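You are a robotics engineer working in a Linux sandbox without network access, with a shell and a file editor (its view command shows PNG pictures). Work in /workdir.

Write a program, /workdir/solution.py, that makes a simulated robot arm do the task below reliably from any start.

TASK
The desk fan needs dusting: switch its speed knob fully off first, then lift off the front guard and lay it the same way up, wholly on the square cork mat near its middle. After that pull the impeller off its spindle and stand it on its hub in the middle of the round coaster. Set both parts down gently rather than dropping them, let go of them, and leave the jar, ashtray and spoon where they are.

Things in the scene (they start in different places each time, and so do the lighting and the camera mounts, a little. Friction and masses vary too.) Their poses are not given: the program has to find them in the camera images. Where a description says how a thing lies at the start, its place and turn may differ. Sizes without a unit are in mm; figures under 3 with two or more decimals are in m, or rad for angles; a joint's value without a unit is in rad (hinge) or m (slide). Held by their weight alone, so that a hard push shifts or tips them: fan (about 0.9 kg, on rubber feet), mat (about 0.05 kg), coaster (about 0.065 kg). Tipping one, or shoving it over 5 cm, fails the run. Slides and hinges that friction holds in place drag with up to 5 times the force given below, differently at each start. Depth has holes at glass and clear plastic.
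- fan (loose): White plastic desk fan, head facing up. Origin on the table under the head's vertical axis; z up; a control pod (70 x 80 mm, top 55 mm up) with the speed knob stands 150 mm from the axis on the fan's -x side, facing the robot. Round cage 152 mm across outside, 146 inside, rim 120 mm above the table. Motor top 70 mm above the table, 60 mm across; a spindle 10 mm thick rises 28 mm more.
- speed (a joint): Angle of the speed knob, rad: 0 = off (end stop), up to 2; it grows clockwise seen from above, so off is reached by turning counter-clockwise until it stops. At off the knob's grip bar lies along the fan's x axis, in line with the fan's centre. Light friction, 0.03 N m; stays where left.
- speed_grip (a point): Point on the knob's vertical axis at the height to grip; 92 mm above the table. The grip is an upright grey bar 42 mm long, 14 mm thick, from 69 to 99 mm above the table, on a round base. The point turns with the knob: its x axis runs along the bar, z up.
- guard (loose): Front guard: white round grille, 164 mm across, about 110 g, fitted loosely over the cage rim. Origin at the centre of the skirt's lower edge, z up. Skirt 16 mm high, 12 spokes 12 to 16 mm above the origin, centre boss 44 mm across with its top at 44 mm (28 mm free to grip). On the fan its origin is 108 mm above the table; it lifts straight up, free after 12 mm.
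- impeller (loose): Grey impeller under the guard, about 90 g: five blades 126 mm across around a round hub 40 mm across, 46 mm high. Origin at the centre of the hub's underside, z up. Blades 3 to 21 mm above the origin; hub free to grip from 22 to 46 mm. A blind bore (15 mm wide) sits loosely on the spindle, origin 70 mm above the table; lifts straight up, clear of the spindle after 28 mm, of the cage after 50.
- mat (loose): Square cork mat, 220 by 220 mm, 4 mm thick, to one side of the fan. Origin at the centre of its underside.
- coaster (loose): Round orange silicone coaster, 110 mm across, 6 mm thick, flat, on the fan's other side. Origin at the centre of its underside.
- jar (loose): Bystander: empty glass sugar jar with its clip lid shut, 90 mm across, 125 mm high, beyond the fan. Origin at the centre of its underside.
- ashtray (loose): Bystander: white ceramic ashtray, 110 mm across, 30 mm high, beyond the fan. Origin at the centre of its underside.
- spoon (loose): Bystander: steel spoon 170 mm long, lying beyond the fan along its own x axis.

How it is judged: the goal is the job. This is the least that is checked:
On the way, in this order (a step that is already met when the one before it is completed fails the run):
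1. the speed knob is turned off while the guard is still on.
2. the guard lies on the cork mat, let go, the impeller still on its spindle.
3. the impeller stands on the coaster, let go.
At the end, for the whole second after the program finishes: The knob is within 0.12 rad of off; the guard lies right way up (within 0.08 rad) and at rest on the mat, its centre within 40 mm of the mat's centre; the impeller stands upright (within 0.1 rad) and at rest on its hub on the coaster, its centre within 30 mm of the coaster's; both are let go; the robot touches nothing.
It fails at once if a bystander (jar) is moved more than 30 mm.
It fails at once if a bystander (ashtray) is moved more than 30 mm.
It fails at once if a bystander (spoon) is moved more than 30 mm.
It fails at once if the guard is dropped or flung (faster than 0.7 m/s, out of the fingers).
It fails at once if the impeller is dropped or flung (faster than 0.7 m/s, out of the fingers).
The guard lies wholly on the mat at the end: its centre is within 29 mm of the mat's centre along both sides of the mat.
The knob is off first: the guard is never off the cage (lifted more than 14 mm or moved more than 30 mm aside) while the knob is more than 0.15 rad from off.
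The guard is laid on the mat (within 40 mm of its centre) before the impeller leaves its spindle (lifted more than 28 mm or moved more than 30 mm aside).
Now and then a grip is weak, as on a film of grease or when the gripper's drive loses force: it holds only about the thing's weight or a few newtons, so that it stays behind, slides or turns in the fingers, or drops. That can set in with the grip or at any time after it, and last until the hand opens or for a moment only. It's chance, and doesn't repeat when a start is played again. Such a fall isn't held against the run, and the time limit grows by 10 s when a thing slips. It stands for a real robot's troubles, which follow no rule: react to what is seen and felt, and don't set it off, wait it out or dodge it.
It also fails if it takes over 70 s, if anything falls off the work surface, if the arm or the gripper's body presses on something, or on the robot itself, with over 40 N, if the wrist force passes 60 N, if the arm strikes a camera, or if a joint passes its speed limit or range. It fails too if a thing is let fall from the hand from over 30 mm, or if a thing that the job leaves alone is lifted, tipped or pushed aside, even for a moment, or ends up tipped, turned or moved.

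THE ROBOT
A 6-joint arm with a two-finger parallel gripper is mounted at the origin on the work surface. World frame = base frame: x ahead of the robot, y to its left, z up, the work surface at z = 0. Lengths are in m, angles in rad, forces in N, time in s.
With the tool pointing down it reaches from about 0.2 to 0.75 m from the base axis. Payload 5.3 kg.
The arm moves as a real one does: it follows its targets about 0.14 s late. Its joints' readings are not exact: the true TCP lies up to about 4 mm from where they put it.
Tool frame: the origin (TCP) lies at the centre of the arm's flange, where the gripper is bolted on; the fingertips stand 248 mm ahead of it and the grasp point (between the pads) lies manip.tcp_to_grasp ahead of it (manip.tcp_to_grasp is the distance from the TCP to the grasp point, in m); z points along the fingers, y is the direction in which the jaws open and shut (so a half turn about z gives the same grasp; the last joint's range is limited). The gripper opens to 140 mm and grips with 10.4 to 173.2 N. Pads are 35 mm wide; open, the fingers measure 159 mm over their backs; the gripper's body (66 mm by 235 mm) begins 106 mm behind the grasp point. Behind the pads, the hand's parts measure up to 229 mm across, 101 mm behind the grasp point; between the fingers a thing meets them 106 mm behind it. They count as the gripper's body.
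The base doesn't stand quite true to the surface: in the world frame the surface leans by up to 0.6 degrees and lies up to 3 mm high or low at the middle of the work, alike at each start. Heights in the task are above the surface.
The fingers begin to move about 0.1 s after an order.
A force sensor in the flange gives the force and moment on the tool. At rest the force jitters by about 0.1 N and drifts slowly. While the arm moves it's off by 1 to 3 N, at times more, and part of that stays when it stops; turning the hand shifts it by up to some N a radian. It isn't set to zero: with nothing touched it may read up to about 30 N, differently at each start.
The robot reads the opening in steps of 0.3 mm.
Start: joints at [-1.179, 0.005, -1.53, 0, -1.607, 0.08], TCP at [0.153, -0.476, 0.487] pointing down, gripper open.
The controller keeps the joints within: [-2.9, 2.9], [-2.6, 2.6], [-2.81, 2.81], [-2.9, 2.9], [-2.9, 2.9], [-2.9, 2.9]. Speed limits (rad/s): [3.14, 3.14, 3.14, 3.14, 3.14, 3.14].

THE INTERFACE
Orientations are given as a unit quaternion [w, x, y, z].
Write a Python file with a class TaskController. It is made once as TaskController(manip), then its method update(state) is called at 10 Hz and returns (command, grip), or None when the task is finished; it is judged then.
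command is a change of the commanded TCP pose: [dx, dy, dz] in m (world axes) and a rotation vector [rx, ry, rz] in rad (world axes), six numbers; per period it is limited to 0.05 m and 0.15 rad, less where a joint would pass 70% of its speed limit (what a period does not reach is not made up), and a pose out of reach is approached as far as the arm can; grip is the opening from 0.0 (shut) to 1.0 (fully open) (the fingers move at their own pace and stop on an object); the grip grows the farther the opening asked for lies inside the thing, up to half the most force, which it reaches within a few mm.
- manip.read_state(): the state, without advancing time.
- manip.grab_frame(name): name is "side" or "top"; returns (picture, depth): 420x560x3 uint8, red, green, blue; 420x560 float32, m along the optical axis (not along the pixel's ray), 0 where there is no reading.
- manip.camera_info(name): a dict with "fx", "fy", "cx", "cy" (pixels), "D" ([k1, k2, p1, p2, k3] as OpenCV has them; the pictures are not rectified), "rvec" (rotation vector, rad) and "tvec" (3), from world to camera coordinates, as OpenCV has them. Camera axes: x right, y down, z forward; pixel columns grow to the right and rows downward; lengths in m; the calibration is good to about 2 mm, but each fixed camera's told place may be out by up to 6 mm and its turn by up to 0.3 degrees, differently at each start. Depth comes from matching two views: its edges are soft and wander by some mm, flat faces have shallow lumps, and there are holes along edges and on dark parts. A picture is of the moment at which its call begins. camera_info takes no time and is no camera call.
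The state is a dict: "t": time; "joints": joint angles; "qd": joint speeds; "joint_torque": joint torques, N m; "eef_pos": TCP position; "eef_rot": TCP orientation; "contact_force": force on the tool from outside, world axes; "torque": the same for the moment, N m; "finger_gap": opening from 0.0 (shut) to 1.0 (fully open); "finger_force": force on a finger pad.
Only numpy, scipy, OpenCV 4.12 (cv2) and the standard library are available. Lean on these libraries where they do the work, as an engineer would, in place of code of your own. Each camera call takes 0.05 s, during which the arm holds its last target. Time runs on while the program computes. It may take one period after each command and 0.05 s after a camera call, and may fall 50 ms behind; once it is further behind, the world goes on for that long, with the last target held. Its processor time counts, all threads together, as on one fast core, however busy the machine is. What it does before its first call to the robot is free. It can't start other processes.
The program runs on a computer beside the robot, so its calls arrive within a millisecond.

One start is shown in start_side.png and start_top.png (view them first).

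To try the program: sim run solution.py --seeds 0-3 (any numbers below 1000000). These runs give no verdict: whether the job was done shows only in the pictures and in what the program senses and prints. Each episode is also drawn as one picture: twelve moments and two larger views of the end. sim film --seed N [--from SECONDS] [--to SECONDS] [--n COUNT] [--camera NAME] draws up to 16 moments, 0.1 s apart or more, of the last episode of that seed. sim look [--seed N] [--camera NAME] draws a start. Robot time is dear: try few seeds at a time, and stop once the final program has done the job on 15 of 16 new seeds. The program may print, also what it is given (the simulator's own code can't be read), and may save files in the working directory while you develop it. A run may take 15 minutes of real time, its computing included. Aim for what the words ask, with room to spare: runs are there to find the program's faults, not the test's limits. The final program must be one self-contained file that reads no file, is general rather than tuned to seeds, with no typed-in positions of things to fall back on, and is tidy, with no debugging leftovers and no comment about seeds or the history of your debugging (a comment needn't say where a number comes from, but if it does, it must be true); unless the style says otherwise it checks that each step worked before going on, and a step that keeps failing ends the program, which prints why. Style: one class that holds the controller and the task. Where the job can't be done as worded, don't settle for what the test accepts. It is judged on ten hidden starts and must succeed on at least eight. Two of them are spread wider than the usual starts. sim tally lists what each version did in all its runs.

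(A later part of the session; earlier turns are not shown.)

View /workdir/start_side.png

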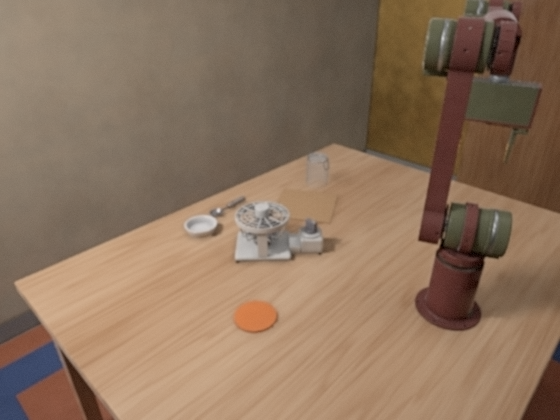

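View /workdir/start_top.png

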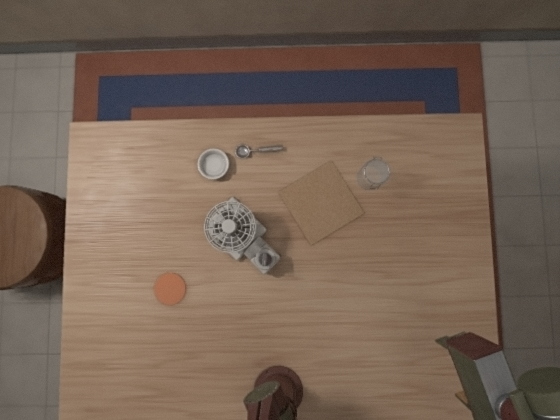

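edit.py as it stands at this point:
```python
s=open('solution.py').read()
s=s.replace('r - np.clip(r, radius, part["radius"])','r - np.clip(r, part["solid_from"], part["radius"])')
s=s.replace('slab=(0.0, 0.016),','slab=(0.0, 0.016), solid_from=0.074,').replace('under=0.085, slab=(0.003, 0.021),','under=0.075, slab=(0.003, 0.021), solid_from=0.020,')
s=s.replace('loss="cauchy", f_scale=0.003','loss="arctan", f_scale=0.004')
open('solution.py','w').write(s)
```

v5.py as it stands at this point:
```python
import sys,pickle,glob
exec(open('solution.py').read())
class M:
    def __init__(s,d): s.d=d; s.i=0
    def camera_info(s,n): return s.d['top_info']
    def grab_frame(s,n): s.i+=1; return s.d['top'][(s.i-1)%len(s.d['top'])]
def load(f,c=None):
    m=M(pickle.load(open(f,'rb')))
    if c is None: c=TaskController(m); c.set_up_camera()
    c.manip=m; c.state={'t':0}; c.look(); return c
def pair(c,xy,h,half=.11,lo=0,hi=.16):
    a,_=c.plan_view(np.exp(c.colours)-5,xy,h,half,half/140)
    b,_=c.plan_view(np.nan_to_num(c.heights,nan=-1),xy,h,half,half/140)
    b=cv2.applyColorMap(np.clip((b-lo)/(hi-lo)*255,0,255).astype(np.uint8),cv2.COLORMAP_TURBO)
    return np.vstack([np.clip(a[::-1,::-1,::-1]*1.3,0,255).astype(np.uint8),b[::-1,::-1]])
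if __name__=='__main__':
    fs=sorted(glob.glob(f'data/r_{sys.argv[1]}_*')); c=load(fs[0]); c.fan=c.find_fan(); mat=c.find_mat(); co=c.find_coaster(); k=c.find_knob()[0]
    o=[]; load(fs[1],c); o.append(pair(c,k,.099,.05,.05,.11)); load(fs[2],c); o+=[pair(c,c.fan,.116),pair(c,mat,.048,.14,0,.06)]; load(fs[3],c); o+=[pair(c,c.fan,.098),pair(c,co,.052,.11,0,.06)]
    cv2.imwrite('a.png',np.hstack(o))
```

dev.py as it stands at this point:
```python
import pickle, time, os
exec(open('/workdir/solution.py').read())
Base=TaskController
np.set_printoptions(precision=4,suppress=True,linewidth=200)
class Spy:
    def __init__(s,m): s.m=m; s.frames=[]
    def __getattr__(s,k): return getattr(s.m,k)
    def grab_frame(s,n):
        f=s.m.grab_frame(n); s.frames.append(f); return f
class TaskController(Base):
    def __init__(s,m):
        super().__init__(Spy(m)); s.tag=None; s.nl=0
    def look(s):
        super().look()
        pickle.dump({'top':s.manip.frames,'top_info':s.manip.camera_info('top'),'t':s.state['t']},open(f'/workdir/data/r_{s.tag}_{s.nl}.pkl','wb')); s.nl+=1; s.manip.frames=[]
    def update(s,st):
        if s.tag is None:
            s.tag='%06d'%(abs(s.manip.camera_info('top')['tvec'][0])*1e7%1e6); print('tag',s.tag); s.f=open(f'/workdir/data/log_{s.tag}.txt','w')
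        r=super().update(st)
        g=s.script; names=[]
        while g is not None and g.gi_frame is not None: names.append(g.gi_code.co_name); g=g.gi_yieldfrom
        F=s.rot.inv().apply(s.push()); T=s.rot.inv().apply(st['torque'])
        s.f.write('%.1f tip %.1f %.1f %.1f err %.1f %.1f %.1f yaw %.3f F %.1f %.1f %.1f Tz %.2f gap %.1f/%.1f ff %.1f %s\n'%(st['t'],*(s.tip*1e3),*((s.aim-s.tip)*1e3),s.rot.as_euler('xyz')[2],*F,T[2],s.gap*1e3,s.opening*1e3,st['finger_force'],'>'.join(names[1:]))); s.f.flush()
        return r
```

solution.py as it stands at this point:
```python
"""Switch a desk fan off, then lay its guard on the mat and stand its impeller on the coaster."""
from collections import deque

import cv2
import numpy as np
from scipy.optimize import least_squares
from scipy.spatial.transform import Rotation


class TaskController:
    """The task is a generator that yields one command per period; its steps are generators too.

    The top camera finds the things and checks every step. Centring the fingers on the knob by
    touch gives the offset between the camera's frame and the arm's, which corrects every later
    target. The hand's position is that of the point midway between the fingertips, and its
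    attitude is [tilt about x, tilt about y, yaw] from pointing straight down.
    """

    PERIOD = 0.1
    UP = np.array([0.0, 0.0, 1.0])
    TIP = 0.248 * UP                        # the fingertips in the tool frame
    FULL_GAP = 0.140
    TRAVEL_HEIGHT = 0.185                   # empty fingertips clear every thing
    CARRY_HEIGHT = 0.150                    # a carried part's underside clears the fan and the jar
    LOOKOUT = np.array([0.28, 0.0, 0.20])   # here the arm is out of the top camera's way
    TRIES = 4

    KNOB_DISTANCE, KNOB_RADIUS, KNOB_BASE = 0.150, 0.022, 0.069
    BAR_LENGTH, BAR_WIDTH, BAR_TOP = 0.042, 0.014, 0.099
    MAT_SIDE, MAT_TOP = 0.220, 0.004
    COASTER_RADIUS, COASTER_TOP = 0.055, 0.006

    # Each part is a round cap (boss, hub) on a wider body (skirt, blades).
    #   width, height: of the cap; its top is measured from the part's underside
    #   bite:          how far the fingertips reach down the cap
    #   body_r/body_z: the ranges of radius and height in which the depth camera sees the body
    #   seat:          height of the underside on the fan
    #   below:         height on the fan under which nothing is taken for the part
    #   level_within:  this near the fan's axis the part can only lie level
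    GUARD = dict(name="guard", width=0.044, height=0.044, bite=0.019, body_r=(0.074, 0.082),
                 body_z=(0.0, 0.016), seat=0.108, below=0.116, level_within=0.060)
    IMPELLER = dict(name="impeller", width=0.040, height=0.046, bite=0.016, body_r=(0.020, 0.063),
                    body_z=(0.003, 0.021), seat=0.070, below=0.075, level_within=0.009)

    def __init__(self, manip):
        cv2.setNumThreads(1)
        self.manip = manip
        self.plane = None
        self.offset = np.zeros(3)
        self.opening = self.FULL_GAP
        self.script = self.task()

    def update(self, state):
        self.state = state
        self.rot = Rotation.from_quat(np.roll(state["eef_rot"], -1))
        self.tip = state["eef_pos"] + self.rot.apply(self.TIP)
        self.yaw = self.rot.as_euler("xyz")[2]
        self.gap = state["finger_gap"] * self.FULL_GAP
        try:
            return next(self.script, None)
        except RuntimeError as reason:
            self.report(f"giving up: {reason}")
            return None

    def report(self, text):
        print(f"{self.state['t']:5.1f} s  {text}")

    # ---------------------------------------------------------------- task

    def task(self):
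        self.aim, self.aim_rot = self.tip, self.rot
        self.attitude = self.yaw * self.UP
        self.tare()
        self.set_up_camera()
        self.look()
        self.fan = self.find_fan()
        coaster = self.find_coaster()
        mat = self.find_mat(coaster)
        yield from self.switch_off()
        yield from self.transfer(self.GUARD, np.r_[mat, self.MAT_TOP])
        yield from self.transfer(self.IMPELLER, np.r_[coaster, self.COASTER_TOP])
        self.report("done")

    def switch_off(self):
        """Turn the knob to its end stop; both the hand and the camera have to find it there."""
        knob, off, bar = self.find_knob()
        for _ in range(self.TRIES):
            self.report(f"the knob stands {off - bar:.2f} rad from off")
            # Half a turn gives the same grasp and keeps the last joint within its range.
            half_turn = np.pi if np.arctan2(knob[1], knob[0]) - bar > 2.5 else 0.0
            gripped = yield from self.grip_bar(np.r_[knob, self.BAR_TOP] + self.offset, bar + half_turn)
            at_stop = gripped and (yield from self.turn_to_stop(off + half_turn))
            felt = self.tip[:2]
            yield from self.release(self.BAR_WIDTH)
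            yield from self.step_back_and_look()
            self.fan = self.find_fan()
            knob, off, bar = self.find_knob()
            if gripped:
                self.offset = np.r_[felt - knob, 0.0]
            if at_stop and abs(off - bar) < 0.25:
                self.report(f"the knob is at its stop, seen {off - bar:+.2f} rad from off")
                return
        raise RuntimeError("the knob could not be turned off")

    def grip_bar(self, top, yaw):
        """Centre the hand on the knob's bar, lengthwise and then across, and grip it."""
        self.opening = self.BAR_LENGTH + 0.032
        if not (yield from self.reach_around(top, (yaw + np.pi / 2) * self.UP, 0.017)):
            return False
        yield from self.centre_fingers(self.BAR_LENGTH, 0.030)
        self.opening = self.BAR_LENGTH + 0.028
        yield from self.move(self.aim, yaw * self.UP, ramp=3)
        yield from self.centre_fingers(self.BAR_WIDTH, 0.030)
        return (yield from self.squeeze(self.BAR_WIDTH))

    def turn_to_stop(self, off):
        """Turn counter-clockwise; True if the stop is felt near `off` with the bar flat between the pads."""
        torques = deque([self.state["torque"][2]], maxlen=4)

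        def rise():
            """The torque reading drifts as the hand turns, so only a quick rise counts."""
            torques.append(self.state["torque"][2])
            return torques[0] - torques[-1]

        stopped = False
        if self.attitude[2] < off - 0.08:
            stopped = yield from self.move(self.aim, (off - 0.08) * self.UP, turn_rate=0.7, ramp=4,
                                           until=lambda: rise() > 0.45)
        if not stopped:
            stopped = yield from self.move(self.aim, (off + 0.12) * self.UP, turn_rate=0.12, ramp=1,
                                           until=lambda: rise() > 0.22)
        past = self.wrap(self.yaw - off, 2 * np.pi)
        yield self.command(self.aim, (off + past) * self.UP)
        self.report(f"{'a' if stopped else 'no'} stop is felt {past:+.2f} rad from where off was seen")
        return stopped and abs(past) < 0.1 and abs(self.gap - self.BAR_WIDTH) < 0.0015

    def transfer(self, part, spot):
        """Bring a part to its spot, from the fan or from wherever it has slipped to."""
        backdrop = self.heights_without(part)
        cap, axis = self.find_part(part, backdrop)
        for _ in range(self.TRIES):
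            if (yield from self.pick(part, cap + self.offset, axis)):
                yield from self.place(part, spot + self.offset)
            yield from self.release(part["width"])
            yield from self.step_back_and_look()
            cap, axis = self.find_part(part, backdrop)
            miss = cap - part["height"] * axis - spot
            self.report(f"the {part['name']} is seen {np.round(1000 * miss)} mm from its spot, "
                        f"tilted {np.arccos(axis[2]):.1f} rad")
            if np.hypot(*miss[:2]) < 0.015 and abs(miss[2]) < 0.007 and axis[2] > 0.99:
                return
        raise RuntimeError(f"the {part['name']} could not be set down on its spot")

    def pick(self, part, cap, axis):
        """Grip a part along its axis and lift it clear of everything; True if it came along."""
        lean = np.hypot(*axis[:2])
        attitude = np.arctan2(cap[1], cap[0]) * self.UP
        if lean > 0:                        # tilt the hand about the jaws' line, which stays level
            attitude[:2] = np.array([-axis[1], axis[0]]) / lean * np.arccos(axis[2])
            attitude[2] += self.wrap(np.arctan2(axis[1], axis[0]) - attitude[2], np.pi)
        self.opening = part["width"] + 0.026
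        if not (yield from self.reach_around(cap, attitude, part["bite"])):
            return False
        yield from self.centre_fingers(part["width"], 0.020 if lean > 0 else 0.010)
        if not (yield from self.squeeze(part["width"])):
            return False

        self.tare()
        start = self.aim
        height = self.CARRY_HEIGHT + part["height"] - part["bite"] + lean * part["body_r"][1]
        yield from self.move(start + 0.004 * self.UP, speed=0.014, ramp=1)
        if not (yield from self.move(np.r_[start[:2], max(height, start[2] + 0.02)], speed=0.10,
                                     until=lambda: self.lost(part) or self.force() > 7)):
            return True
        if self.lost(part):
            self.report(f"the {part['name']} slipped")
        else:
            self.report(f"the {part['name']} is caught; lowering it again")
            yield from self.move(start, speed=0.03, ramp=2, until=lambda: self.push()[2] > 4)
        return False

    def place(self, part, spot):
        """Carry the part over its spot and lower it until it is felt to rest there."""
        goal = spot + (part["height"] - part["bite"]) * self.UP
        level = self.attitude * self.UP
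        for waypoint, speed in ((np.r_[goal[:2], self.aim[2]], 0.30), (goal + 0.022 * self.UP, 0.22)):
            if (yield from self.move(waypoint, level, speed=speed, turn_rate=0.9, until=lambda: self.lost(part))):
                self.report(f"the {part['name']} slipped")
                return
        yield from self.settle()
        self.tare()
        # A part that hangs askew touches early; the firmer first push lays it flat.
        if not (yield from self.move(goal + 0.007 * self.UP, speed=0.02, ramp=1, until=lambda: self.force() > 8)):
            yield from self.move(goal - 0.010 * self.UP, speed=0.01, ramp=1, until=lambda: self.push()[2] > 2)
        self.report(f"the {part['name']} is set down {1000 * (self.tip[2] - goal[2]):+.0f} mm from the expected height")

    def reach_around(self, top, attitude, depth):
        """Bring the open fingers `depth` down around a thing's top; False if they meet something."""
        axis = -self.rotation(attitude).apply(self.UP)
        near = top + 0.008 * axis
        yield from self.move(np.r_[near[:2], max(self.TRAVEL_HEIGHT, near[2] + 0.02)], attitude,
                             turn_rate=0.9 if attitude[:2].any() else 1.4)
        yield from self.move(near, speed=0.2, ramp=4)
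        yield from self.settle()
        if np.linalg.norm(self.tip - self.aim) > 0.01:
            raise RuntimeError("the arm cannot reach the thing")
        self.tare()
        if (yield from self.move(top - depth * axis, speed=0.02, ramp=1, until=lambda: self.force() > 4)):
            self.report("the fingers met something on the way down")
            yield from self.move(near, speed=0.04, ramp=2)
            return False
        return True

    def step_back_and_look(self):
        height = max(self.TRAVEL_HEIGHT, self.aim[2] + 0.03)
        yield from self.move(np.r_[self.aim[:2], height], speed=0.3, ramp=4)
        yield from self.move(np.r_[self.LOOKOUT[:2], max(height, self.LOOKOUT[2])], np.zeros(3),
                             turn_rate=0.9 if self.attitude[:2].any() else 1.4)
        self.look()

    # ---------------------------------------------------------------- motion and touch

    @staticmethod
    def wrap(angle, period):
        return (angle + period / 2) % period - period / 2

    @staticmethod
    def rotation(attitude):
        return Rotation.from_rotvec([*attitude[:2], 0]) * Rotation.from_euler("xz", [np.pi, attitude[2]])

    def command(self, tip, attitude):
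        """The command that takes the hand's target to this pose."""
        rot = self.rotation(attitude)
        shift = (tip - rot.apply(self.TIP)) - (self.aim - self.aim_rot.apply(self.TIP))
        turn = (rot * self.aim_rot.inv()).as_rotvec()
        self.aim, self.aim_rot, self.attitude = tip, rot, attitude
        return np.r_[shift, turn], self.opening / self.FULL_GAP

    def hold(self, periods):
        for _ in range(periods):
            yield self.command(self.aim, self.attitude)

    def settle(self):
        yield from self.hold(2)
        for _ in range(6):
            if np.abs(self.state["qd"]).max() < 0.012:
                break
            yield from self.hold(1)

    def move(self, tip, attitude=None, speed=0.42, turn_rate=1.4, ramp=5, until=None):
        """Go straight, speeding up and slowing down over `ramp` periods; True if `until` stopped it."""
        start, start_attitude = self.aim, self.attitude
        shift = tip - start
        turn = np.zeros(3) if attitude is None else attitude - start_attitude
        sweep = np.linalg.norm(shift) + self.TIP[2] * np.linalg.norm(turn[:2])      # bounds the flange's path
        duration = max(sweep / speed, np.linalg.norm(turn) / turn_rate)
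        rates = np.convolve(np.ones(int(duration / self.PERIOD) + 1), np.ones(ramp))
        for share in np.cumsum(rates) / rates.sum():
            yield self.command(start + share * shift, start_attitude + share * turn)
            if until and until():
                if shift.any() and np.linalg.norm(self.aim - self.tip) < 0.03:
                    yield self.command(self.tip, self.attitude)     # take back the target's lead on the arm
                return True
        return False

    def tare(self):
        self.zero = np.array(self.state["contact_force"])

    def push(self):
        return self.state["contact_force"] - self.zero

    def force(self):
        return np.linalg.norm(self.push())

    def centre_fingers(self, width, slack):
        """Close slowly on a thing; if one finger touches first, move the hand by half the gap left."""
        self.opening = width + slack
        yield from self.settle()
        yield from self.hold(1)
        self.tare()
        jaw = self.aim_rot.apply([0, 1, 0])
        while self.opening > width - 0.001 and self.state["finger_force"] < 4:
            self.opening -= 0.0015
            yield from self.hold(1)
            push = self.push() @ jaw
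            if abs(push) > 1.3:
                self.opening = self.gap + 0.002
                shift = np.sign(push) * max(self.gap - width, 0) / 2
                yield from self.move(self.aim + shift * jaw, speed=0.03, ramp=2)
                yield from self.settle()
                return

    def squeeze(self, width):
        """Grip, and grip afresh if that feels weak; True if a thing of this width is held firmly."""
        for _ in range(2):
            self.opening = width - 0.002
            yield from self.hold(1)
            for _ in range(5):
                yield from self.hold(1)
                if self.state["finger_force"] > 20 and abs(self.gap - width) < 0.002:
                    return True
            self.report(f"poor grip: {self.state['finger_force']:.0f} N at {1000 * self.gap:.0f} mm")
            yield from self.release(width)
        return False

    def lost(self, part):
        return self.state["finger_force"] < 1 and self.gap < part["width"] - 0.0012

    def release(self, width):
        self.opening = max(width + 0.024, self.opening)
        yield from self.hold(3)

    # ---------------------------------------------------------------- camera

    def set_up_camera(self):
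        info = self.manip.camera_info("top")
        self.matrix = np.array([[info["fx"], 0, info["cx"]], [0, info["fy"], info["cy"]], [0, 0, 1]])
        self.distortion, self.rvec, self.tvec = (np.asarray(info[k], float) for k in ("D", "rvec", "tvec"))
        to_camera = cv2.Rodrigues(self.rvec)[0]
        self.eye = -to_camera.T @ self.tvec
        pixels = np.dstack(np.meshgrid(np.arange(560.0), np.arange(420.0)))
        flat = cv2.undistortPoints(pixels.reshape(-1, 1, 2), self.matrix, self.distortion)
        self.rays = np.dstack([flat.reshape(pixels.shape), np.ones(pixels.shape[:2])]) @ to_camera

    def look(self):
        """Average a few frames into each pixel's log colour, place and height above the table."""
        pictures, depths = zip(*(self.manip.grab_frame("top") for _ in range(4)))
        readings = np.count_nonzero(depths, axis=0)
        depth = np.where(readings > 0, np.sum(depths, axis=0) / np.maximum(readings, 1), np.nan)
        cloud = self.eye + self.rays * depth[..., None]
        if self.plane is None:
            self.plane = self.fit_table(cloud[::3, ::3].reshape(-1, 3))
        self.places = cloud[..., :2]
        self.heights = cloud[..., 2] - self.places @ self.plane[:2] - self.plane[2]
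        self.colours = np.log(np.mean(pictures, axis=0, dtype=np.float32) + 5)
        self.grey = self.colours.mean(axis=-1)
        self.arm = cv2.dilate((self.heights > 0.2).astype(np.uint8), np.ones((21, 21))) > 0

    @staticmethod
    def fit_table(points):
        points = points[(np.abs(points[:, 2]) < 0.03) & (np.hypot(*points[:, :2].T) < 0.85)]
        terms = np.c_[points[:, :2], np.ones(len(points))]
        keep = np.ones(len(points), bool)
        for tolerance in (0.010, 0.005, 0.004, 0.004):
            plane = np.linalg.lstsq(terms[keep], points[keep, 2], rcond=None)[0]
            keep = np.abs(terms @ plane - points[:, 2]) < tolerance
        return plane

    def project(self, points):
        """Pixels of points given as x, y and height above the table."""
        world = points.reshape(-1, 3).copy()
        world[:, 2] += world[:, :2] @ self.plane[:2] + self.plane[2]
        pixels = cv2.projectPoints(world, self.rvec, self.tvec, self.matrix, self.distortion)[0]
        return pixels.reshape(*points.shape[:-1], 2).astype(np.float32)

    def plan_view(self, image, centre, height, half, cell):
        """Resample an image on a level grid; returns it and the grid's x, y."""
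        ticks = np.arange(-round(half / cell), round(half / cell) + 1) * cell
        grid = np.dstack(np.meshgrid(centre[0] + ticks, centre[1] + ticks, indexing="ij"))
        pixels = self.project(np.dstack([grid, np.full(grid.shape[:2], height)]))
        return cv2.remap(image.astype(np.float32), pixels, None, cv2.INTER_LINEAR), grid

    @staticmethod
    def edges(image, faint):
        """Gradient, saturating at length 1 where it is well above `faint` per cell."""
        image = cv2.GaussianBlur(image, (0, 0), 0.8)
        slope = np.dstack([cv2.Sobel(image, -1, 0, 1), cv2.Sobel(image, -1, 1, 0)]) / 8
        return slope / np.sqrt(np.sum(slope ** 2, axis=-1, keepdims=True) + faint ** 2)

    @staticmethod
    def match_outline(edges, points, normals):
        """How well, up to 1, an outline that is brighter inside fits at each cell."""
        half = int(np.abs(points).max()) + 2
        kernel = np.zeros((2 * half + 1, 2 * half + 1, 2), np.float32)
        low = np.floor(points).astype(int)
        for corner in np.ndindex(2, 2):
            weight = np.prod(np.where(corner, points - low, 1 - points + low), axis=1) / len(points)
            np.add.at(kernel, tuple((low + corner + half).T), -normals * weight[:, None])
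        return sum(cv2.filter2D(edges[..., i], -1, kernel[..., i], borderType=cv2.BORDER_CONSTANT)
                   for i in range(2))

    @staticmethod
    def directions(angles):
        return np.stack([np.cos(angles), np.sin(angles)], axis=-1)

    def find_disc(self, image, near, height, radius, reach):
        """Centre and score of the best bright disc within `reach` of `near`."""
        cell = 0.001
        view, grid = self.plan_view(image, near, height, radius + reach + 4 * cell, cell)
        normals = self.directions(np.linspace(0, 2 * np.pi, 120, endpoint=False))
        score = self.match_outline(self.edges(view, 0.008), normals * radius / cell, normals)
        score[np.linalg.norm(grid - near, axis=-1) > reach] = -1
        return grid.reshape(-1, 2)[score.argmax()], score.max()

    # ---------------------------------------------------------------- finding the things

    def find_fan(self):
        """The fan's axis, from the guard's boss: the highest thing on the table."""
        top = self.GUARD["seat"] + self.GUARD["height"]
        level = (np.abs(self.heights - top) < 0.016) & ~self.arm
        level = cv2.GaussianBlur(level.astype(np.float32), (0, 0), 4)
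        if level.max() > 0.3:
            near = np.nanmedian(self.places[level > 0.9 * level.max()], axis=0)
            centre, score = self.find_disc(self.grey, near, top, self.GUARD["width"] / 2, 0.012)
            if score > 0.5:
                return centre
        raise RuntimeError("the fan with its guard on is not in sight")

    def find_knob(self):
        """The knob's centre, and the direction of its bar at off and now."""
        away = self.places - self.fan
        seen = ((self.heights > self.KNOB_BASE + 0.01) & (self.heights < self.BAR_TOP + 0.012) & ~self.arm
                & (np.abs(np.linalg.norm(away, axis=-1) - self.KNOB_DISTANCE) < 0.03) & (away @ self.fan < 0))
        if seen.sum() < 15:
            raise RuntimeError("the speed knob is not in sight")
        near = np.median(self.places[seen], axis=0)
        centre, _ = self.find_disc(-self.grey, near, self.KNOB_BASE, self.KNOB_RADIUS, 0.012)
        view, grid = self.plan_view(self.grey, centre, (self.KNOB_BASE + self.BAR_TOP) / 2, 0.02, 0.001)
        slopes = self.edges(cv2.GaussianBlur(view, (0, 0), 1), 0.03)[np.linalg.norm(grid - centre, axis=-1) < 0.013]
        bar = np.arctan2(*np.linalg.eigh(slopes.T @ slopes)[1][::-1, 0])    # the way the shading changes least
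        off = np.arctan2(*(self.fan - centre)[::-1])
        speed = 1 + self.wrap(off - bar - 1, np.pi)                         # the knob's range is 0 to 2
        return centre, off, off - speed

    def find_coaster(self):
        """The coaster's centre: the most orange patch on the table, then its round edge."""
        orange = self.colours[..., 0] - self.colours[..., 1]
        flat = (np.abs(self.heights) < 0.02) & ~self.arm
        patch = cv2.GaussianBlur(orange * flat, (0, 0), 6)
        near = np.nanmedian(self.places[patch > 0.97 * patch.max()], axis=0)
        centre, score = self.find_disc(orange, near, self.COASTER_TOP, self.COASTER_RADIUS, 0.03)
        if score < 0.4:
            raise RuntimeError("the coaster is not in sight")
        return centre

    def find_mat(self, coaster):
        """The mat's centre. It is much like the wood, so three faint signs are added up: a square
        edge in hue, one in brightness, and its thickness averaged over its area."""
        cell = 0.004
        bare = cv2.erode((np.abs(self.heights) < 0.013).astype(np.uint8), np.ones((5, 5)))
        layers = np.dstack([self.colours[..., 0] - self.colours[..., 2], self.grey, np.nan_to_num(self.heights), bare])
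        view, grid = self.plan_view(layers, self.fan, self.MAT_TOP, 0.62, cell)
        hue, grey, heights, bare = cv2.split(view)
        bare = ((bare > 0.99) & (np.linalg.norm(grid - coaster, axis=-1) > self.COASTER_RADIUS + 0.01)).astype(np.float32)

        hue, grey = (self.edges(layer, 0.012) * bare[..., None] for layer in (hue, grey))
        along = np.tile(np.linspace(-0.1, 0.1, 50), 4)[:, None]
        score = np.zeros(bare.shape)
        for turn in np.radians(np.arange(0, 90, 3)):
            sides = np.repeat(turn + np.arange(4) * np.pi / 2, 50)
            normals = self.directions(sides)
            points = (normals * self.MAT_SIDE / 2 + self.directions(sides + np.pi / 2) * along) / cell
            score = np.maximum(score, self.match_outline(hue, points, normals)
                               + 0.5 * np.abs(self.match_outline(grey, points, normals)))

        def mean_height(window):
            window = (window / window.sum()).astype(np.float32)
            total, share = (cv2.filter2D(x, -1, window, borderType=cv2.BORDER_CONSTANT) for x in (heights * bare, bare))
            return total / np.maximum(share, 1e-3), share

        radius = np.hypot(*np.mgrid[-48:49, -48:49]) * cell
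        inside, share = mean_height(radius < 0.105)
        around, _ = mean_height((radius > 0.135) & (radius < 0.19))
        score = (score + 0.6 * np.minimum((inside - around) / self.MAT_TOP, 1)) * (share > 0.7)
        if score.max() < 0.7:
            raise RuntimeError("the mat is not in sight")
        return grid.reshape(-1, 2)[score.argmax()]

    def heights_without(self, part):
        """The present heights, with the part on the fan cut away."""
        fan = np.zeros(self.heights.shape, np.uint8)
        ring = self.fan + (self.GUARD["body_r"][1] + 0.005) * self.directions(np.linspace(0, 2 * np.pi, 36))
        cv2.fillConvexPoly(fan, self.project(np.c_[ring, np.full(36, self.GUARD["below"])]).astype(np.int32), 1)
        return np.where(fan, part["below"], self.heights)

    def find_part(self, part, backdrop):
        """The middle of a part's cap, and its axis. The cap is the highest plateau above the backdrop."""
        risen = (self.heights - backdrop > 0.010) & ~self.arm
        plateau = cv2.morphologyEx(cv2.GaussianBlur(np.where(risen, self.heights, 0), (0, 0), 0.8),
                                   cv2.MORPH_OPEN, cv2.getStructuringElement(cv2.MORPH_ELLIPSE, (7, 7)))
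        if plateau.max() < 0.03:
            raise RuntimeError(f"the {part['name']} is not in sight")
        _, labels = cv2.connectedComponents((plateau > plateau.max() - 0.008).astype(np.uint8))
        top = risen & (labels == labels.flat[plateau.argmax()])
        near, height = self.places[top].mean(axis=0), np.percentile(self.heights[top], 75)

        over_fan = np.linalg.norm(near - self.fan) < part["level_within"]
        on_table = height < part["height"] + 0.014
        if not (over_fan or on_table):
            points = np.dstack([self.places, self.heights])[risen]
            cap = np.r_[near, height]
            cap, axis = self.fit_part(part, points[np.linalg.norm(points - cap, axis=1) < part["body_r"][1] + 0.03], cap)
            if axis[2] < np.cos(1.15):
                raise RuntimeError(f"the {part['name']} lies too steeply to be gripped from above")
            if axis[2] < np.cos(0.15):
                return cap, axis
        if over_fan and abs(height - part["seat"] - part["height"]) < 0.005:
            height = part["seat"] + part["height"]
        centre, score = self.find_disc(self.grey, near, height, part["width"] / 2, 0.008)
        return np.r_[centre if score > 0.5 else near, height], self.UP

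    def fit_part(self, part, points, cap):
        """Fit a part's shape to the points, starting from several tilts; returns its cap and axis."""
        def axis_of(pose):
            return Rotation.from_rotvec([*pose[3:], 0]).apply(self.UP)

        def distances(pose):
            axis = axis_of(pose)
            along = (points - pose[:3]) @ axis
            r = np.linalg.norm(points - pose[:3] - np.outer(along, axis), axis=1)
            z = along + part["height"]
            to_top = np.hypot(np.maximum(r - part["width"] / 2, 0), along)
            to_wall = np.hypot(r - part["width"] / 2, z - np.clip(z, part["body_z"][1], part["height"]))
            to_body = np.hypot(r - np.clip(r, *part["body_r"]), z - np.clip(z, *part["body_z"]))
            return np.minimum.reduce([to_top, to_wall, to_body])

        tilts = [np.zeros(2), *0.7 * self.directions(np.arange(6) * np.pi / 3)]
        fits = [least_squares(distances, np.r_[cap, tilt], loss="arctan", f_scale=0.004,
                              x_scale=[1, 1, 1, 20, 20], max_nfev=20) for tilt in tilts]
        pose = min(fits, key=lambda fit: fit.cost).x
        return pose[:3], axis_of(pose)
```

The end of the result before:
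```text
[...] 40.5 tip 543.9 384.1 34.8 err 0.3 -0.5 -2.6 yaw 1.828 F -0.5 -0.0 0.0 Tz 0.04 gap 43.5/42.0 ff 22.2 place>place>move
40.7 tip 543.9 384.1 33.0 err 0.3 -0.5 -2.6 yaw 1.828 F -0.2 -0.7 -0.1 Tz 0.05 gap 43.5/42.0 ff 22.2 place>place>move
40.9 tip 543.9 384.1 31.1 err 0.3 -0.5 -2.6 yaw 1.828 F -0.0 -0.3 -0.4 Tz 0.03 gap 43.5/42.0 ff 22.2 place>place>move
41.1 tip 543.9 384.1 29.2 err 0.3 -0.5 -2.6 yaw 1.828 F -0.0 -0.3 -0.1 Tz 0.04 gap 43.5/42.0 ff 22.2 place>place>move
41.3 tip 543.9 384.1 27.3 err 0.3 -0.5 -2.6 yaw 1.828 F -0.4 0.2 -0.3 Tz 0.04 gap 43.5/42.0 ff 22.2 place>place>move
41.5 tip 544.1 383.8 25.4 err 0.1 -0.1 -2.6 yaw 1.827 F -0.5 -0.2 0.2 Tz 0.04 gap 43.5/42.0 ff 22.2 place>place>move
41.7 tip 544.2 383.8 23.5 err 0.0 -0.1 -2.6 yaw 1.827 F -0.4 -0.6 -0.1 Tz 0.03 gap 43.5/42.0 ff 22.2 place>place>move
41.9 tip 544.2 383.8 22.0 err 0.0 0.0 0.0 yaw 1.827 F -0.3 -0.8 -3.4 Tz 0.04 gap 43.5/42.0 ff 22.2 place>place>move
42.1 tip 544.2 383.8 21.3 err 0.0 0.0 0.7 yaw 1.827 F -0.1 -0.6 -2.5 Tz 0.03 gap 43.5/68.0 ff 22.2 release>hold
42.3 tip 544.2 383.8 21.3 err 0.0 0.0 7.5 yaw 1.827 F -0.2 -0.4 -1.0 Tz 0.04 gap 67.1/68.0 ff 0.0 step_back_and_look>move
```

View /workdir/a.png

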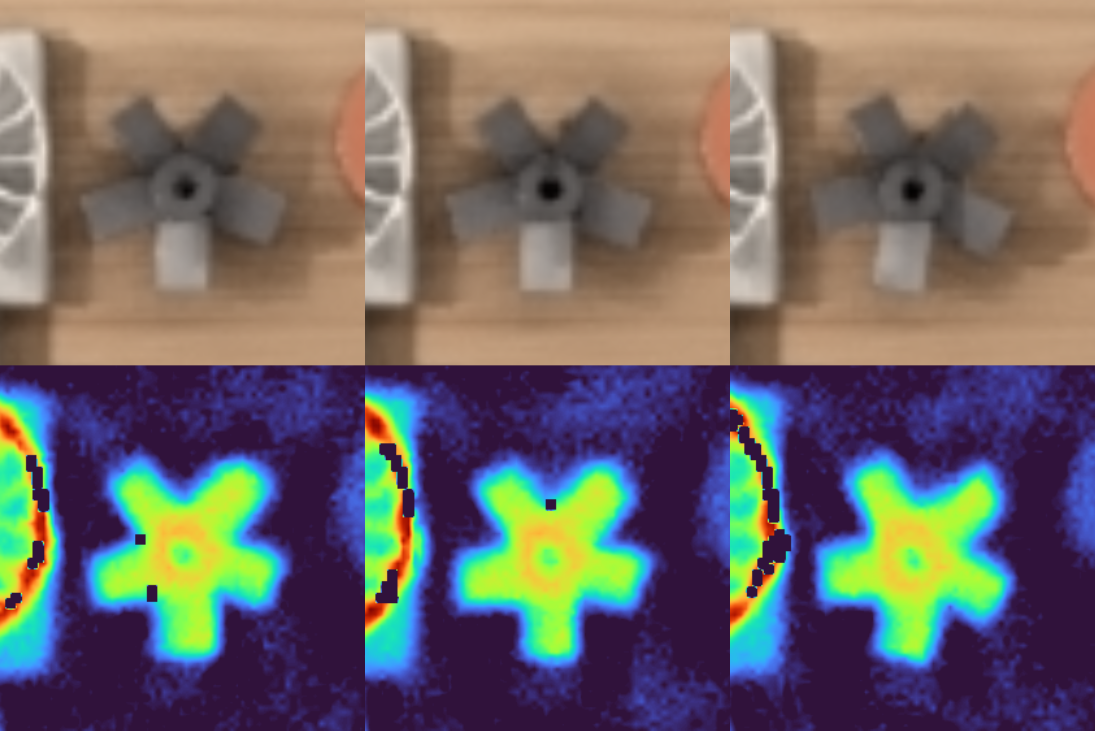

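```bash
cd /workdir; cat > edit.py <<'E'
s=open('solution.py').read()
s=s.replace('''        if not (over_fan or on_table):
''','''        if on_table and np.percentile(np.linalg.norm(self.places[top] - near, axis=1), 90) > 0.8 * part["width"]:
            raise RuntimeError(f"the {part['name']} lies upside down")       # its body is as high as its cap
        if not (over_fan or on_table):
''')
s=s.replace('''raise RuntimeError(f"the {part['name']} is not in sight")''','''raise RuntimeError(f"the {part['name']} is out of sight or upside down")''')
s=s.replace('goal - 0.010 * self.UP','goal - 0.015 * self.UP')
s=s.replace('push = self.push() @ jaw','sideways = self.push() @ jaw').replace('abs(push) > 1.3','abs(sideways) > 1.3').replace('np.sign(push)','np.sign(sideways)')
s=s.replace('''    def push(self):
''','''    def push(self):
        """The force on the hand since the last tare, in world axes."""
''')
open('solution.py','w').write(s)
E
python3 edit.py; python3 - <<'E'
from v5 import *
np.set_printoptions(precision=3,suppress=True)
for pre in sorted({f[:-6] for f in glob.glob('keep/*')}):
    c=load(pre+'_0.pkl'); c.fan=f0=c.find_fan(); k0=c.find_knob()[0]; load(pre+'_1.pkl',c); c.fan=c.find_fan(); print(pre,'fan shift',(c.fan-f0)*1e3,'knob shift',(c.find_knob()[0]-k0)*1e3)
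    part=c.GUARD; bd=c.heights_without(part); n=2
    import os
    while os.path.exists(f'{pre}_{n}.pkl'):
        load(f'{pre}_{n}.pkl',c); n+=1
        try: cap,ax=c.find_part(part,bd)
        except RuntimeError as e: print('   ',e); continue
        if part is c.GUARD and cap[2]<.055 and np.linalg.norm(cap[:2]-c.fan)>.25:
            part=c.IMPELLER; bd=c.heights_without(part); cap,ax=c.find_part(part,bd); print('    hub-fan',(cap[:2]-c.fan)*1e3,cap[2],ax)
E
sim run solution.py --seeds 100-103
```

```text
keep/A_r_005311 fan shift [-2.98  6.35] knob shift [-0.625 -0.797]
    hub-fan [ 1.486 -0.196] 0.116 [0. 0. 1.]
keep/A_r_130325 fan shift [-0.23   0.843] knob shift [-0.066 -1.722]
    hub-fan [ 2.067 -0.156] 0.116 [0. 0. 1.]
keep/A_r_134172 fan shift [-0.088 -0.086] knob shift [ 1.124 -1.563]
keep/A_r_144425 fan shift [-1.011  1.079] knob shift [-0.84  -1.237]
    hub-fan [ 1.174 -0.969] 0.116 [0. 0. 1.]
keep/A_r_355930 fan shift [ 1.187 -0.098] knob shift [ 1.232 -0.996]
keep/B_r_130325 fan shift [-0.23   0.843] knob shift [-0.066 -1.722]
    hub-fan [ 1.634 -0.405] 0.116 [0. 0. 1.]
    the impeller lies upside down
    the impeller lies upside down
    the impeller lies upside down
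    the impeller lies upside down
keep/B_r_134172 fan shift [ 0.046 -0.918] knob shift [ 1.158 -2.251]
    hub-fan [2.276 1.237] 0.116 [0. 0. 1.]
keep/B_r_144425 fan shift [-0.979  1.078] knob shift [-1.367 -1.269]
    hub-fan [ 2.106 -0.803] 0.116 [0. 0. 1.]
keep/B_r_355930 fan shift [ 0.858 -1.053] knob shift [1.155 0.156]
    hub-fan [0.729 2.082] 0.116 [0. 0. 1.]
seed 100: ran (44.55 s, 0.65 s of it while the program computed)
  peaks (forces smoothed over 0.04 s; joint_speed as a share of its limit): {'wrist_N': 10.79, 'joint_speed': 0.42}
  printed:
      0.0 s  the knob stands 1.03 rad from off
     14.4 s  a stop is felt +0.01 rad from where off was seen
     16.4 s  the knob is at its stop, seen +0.03 rad from off
     27.1 s  the guard is set down -1 mm from the expected height
     29.9 s  the guard is seen [ 0. -1. -3.] mm from its spot, tilted 0.0 rad
     40.8 s  the impeller is set down +2 mm from the expected height
     43.0 s  the impeller is seen [ 1.  1. -2.] mm from its spot, tilted 0.0 rad
     43.0 s  done
seed 101: ran (44.43 s, 0.63 s of it while the program computed)
  peaks (forces smoothed over 0.04 s; joint_speed as a share of its limit): {'wrist_N': 10.51, 'joint_speed': 0.42}
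  printed:
      0.0 s  the knob stands 1.18 rad from off
     14.6 s  a stop is felt -0.00 rad from where off was seen
     16.5 s  the knob is at its stop, seen +0.05 rad from off
     27.2 s  the guard is set down -1 mm from the expected height
     29.8 s  the guard is seen [ 2. -1. -1.] mm from its spot, tilted 0.0 rad
     40.6 s  the impeller is set down +2 mm from the expected height
     42.9 s  the impeller is seen [3. 1. 1.] mm from its spot, tilted 0.0 rad
     42.9 s  done
seed 102: ran (43.68 s, 0.68 s of it while the program computed)
  peaks (forces smoothed over 0.04 s; joint_speed as a share of its limit): {'wrist_N': 12.82, 'joint_speed': 0.42}
  printed:
      0.0 s  the knob stands 0.77 rad from off
     14.3 s  a stop is felt -0.00 rad from where off was seen
     16.2 s  the knob is at its stop, seen +0.05 rad from off
     26.2 s  the guard is set down +6 mm from the expected height
     29.0 s  the guard is seen [-1.  0. -1.] mm from its spot, tilted 0.0 rad
     39.8 s  the impeller is set down +4 mm from the expected height
     42.2 s  the impeller is seen [ 3.  1. -4.] mm from its spot, tilted 0.0 rad
     42.2 s  done
seed 103: ran (43.83 s, 0.62 s of it while the program computed)
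  peaks (forces smoothed over 0.04 s; joint_speed as a share of its limit): {'wrist_N': 10.43, 'joint_speed': 0.42}
  printed:
      0.0 s  the knob stands 0.84 rad from off
     13.5 s  a stop is felt -0.00 rad from where off was seen
     15.3 s  the knob is at its stop, seen +0.01 rad from off
     25.7 s  the guard is set down +2 mm from the expected height
     28.2 s  the guard is seen [3. 2. 2.] mm from its spot, tilted 0.0 rad
     39.6 s  the impeller is set down -2 mm from the expected height
     42.3 s  the impeller is seen [ 2.  0. -1.] mm from its spot, tilted 0.0 rad
     42.3 s  done
seed 100 drawn, picture: /workdir/pics/film_34_100.png
seed 101 drawn, picture: /workdir/pics/film_34_101.png
seed 102 drawn, picture: /workdir/pics/film_34_102.png
seed 103 drawn, picture: /workdir/pics/film_34_103.png
4 run
```

```bash
cd /workdir; rm -f data/log_* data/r_*; sim run dev.py --seeds 102 | grep -e set -e tag; awk '($1>19.5&&$1<22 || $1>24.5 && $1<26.8) || ($1>38.8&&$1<40.3)' data/log_*.txt | sed 's/transfer>//'
```

View /workdir/pics/film_34_102.png

```text
    tag 151738
     26.4 s  the guard is set down -1 mm from the expected height
     48.0 s  the impeller is set down +2 mm from the expected height
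19.6 tip 608.6 46.7 133.6 err -0.2 -0.0 -0.6 yaw 0.077 F -0.0 -0.4 0.2 Tz 0.08 gap 57.2/54.0 ff 0.0 pick>centre_fingers>hold
19.7 tip 608.6 46.7 133.5 err -0.2 -0.0 -0.5 yaw 0.077 F 0.0 0.0 0.0 Tz 0.08 gap 54.5/52.5 ff 0.0 pick>centre_fingers>hold
19.8 tip 608.6 46.7 133.5 err -0.2 -0.0 -0.5 yaw 0.077 F -0.1 0.0 0.3 Tz 0.08 gap 54.2/51.0 ff 0.0 pick>centre_fingers>hold
19.9 tip 608.6 46.7 133.5 err -0.2 -0.0 -0.5 yaw 0.077 F -0.2 0.1 0.3 Tz 0.07 gap 52.8/49.5 ff 0.0 pick>centre_fingers>hold
20.0 tip 608.6 46.7 133.5 err -0.2 -0.0 -0.5 yaw 0.077 F 0.1 -0.0 0.0 Tz 0.08 gap 51.2/48.0 ff 0.0 pick>centre_fingers>hold
20.1 tip 608.6 46.7 133.5 err -0.2 -0.0 -0.5 yaw 0.077 F -0.0 0.1 0.0 Tz 0.08 gap 49.8/46.5 ff 0.0 pick>centre_fingers>hold
20.2 tip 608.6 46.7 133.5 err -0.2 -0.0 -0.5 yaw 0.077 F -0.1 0.2 -0.1 Tz 0.07 gap 48.2/45.0 ff 0.0 pick>centre_fingers>hold
20.3 tip 608.6 46.7 133.5 err -0.2 -0.0 -0.5 yaw 0.077 F -0.1 0.0 0.2 Tz 0.07 gap 46.9/43.5 ff 0.0 pick>centre_fingers>hold
20.4 tip 608.6 46.7 133.5 err -0.2 -0.0 -0.5 yaw 0.077 F 0.0 -0.1 -0.2 Tz 0.07 gap 45.2/42.0 ff 0.1 pick>centre_fingers>hold
20.5 tip 608.6 46.7 133.5 err -0.2 -0.0 -0.5 yaw 0.077 F -0.3 -0.2 0.1 Tz 0.08 gap 43.9/42.0 ff 4.8 pick>squeeze>hold
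20.6 tip 608.6 46.7 133.5 err -0.2 -0.0 -0.5 yaw 0.077 F 0.0 0.3 -0.0 Tz 0.08 gap 43.2/42.0 ff 47.6 pick>squeeze>hold
20.7 tip 608.6 46.7 133.5 err -0.2 -0.0 0.8 yaw 0.077 F 0.0 0.0 0.0 Tz 0.08 gap 43.2/42.0 ff 48.0 pick>move
20.8 tip 608.6 46.7 133.5 err -0.2 -0.0 2.2 yaw 0.077 F -0.4 0.3 -0.2 Tz 0.08 gap 43.2/42.0 ff 48.0 pick>move
20.9 tip 608.6 46.7 133.5 err -0.2 -0.0 3.5 yaw 0.077 F -0.1 0.2 -0.0 Tz 0.07 gap 43.2/42.0 ff 48.0 pick>move
21.0 tip 608.6 46.7 133.5 err -0.2 -0.0 5.4 yaw 0.077 F -0.1 -0.1 0.1 Tz 0.08 gap 43.2/42.0 ff 48.0 pick>move
21.1 tip 608.5 46.7 133.5 err -0.2 -0.0 9.2 yaw 0.077 F 0.6 -0.5 1.5 Tz 0.07 gap 43.2/42.0 ff 47.9 pick>move
21.2 tip 607.7 46.6 135.3 err 0.7 0.1 13.1 yaw 0.077 F -0.2 0.3 1.3 Tz 0.08 gap 43.2/42.0 ff 48.0 pick>move
21.3 tip 607.8 46.6 139.0 err 0.6 0.1 17.0 yaw 0.077 F -0.2 0.0 1.7 Tz 0.07 gap 43.2/42.0 ff 48.0 pick>move
21.4 tip 607.9 46.6 143.9 err 0.5 0.1 19.7 yaw 0.077 F -0.3 0.2 2.0 Tz 0.07 gap 43.2/42.0 ff 48.0 pick>move
21.5 tip 608.0 46.6 150.3 err 0.4 0.1 19.0 yaw 0.077 F -0.3 -0.3 2.1 Tz 0.08 gap 43.2/42.0 ff 48.0 pick>move
21.6 tip 608.3 46.7 158.5 err 0.1 0.0 14.6 yaw 0.077 F 0.0 0.1 0.9 Tz 0.08 gap 43.2/42.0 ff 48.0 pick>move
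21.7 tip 608.6 46.7 166.0 err -0.2 -0.0 9.0 yaw 0.077 F 0.4 -0.3 1.2 Tz 0.08 gap 43.2/42.0 ff 48.0 pick>move
21.8 tip 608.7 46.8 171.2 err 0.0 5.9 3.8 yaw 0.077 F 0.2 -0.4 0.6 Tz 0.08 gap 43.2/42.0 ff 48.0 place>move
21.9 tip 608.8 46.8 174.2 err 0.6 17.7 0.8 yaw 0.077 F -0.3 -0.1 0.9 Tz 0.08 gap 43.2/42.0 ff 48.0 place>move
24.6 tip 624.9 342.7 51.7 err -0.2 -0.4 -4.4 yaw 0.077 F -0.3 0.3 -0.5 Tz 0.07 gap 43.2/42.0 ff 48.0 place>move
24.7 tip 625.0 342.8 50.6 err -0.2 -0.5 -5.2 yaw 0.077 F 0.0 0.5 -0.3 Tz 0.08 gap 43.2/42.0 ff 48.0 place>move
24.8 tip 624.8 342.7 48.5 err -0.1 -0.4 -5.0 yaw 0.077 F 0.2 0.5 0.1 Tz 0.08 gap 43.2/42.0 ff 48.0 place>move
24.9 tip 624.7 342.6 46.4 err 0.0 -0.4 -4.8 yaw 0.077 F -0.5 0.1 0.0 Tz 0.08 gap 43.2/42.0 ff 48.0 place>move
25.0 tip 624.7 342.6 44.4 err 0.1 -0.4 -4.7 yaw 0.077 F -0.4 -0.2 0.1 Tz 0.07 gap 43.2/42.0 ff 48.0 place>move
25.1 tip 624.7 342.6 42.6 err 0.0 -0.4 -4.7 yaw 0.077 F -0.3 -0.4 -0.2 Tz 0.07 gap 43.2/42.0 ff 48.0 place>move
25.2 tip 624.7 342.6 40.7 err 0.0 -0.4 -4.7 yaw 0.077 F -0.2 -0.1 0.0 Tz 0.08 gap 43.2/42.0 ff 48.0 place>move
25.3 tip 624.7 342.6 38.9 err 0.0 -0.4 -3.9 yaw 0.077 F -0.2 -0.0 0.2 Tz 0.08 gap 43.2/42.0 ff 48.0 place>move
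25.4 tip 624.7 342.6 37.1 err 0.0 -0.4 -3.1 yaw 0.077 F -0.6 -0.0 0.1 Tz 0.07 gap 43.2/42.0 ff 48.0 place>move
25.5 tip 624.7 342.6 35.8 err 0.1 -0.4 -2.8 yaw 0.077 F -0.5 0.1 0.5 Tz 0.08 gap 43.2/42.0 ff 48.0 place>move
25.6 tip 624.7 342.6 34.7 err 0.0 -0.4 -2.7 yaw 0.077 F -0.3 -0.1 -0.0 Tz 0.07 gap 43.2/42.0 ff 48.0 place>move
25.7 tip 624.7 342.6 33.8 err 0.0 -0.4 -2.8 yaw 0.077 F -0.1 -0.3 0.1 Tz 0.07 gap 43.2/42.0 ff 48.0 place>move
25.8 tip 624.7 342.6 32.8 err 0.0 -0.4 -2.8 yaw 0.077 F -0.0 0.1 0.2 Tz 0.07 gap 43.2/42.0 ff 48.0 place>move
25.9 tip 624.7 342.6 31.8 err 0.0 -0.4 -2.8 yaw 0.077 F 0.2 0.0 0.1 Tz 0.08 gap 43.2/42.0 ff 48.0 place>move
26.0 tip 624.7 342.6 30.8 err 0.0 -0.4 -2.8 yaw 0.077 F -0.2 0.1 0.4 Tz 0.08 gap 43.2/42.0 ff 48.0 place>move
26.1 tip 624.7 342.6 29.7 err 0.0 -0.4 -2.7 yaw 0.077 F -0.4 -0.2 0.1 Tz 0.08 gap 43.2/42.0 ff 48.0 place>move
26.2 tip 624.7 342.6 28.7 err 0.0 -0.4 -2.7 yaw 0.077 F -0.1 0.5 0.1 Tz 0.08 gap 43.2/42.0 ff 48.0 place>move
26.3 tip 624.7 342.6 27.8 err 0.0 0.0 0.0 yaw 0.077 F -0.9 -0.5 -2.7 Tz 0.09 gap 43.2/42.0 ff 47.9 place>move
26.4 tip 624.7 342.7 27.7 err -0.0 -0.0 0.1 yaw 0.077 F -2.5 0.3 -6.6 Tz 0.08 gap 43.2/68.0 ff 48.0 release>hold
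26.5 tip 624.7 342.7 27.7 err -0.0 -0.0 0.1 yaw 0.077 F -2.3 0.0 -6.5 Tz 0.07 gap 43.2/68.0 ff 48.0 release>hold
26.6 tip 624.7 342.6 27.6 err -0.0 0.0 0.2 yaw 0.076 F -0.8 1.1 0.0 Tz 0.08 gap 60.5/68.0 ff 0.0 release>hold
26.7 tip 624.7 342.7 27.7 err -0.0 -0.0 6.7 yaw 0.076 F 0.2 -0.0 -1.1 Tz 0.08 gap 67.1/68.0 ff 0.0 step_back_and_look>move
38.9 tip 609.9 46.2 169.0 err -0.8 -0.4 -33.6 yaw 0.075 F 1.2 -0.2 -1.5 Tz 0.08 gap 66.1/66.0 ff 0.0 pick>reach_around>move
39.0 tip 609.8 46.0 154.3 err -0.7 -0.2 -26.5 yaw 0.075 F -0.0 -0.2 0.5 Tz 0.07 gap 66.1/66.0 ff 0.0 pick>reach_around>move
39.1 tip 609.3 45.8 140.9 err -0.2 -0.0 -16.9 yaw 0.075 F -0.4 -0.5 1.0 Tz 0.08 gap 66.1/66.0 ff 0.0 pick>reach_around>move
39.2 tip 609.0 45.7 131.6 err 0.0 0.0 -7.6 yaw 0.075 F 0.4 -0.1 0.7 Tz 0.08 gap 66.1/66.0 ff 0.0 pick>reach_around>settle>hold
39.3 tip 609.0 45.7 126.4 err 0.0 0.0 -2.4 yaw 0.075 F 0.1 -0.3 0.7 Tz 0.08 gap 66.1/66.0 ff 0.0 pick>reach_around>settle>hold
39.4 tip 609.2 45.7 124.9 err -0.1 0.0 -0.9 yaw 0.075 F 0.0 -0.4 0.1 Tz 0.08 gap 66.1/66.0 ff 0.0 pick>reach_around>settle>hold
39.5 tip 609.4 45.7 124.7 err -0.3 -0.0 -2.7 yaw 0.075 F 0.0 0.0 0.0 Tz 0.07 gap 66.1/66.0 ff 0.0 pick>reach_around>move
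39.6 tip 609.4 45.8 124.5 err -0.4 -0.0 -4.5 yaw 0.075 F -0.2 0.1 -0.2 Tz 0.07 gap 66.1/66.0 ff 0.0 pick>reach_around>move
39.7 tip 609.5 45.8 123.4 err -0.4 -0.0 -5.4 yaw 0.075 F -0.4 0.1 -0.5 Tz 0.08 gap 66.1/66.0 ff 0.0 pick>reach_around>move
39.8 tip 609.4 45.8 121.2 err -0.3 -0.0 -5.2 yaw 0.075 F -0.2 0.2 -0.1 Tz 0.08 gap 66.1/66.0 ff 0.0 pick>reach_around>move
39.9 tip 609.3 45.7 119.1 err -0.2 -0.0 -5.1 yaw 0.075 F 0.1 0.3 -0.3 Tz 0.07 gap 66.1/66.0 ff 0.0 pick>reach_around>move
40.0 tip 609.3 45.7 117.0 err -0.2 -0.0 -5.0 yaw 0.075 F 0.5 0.8 -0.1 Tz 0.08 gap 66.1/66.0 ff 0.0 pick>reach_around>move
40.1 tip 609.3 45.7 115.0 err -0.2 0.0 -5.0 yaw 0.075 F 0.1 0.6 0.2 Tz 0.07 gap 66.1/66.0 ff 0.0 pick>reach_around>move
40.2 tip 609.3 45.7 113.0 err -0.2 0.0 -5.0 yaw 0.075 F 0.0 0.3 -0.0 Tz 0.08 gap 66.1/66.0 ff 0.0 pick>reach_around>move
```

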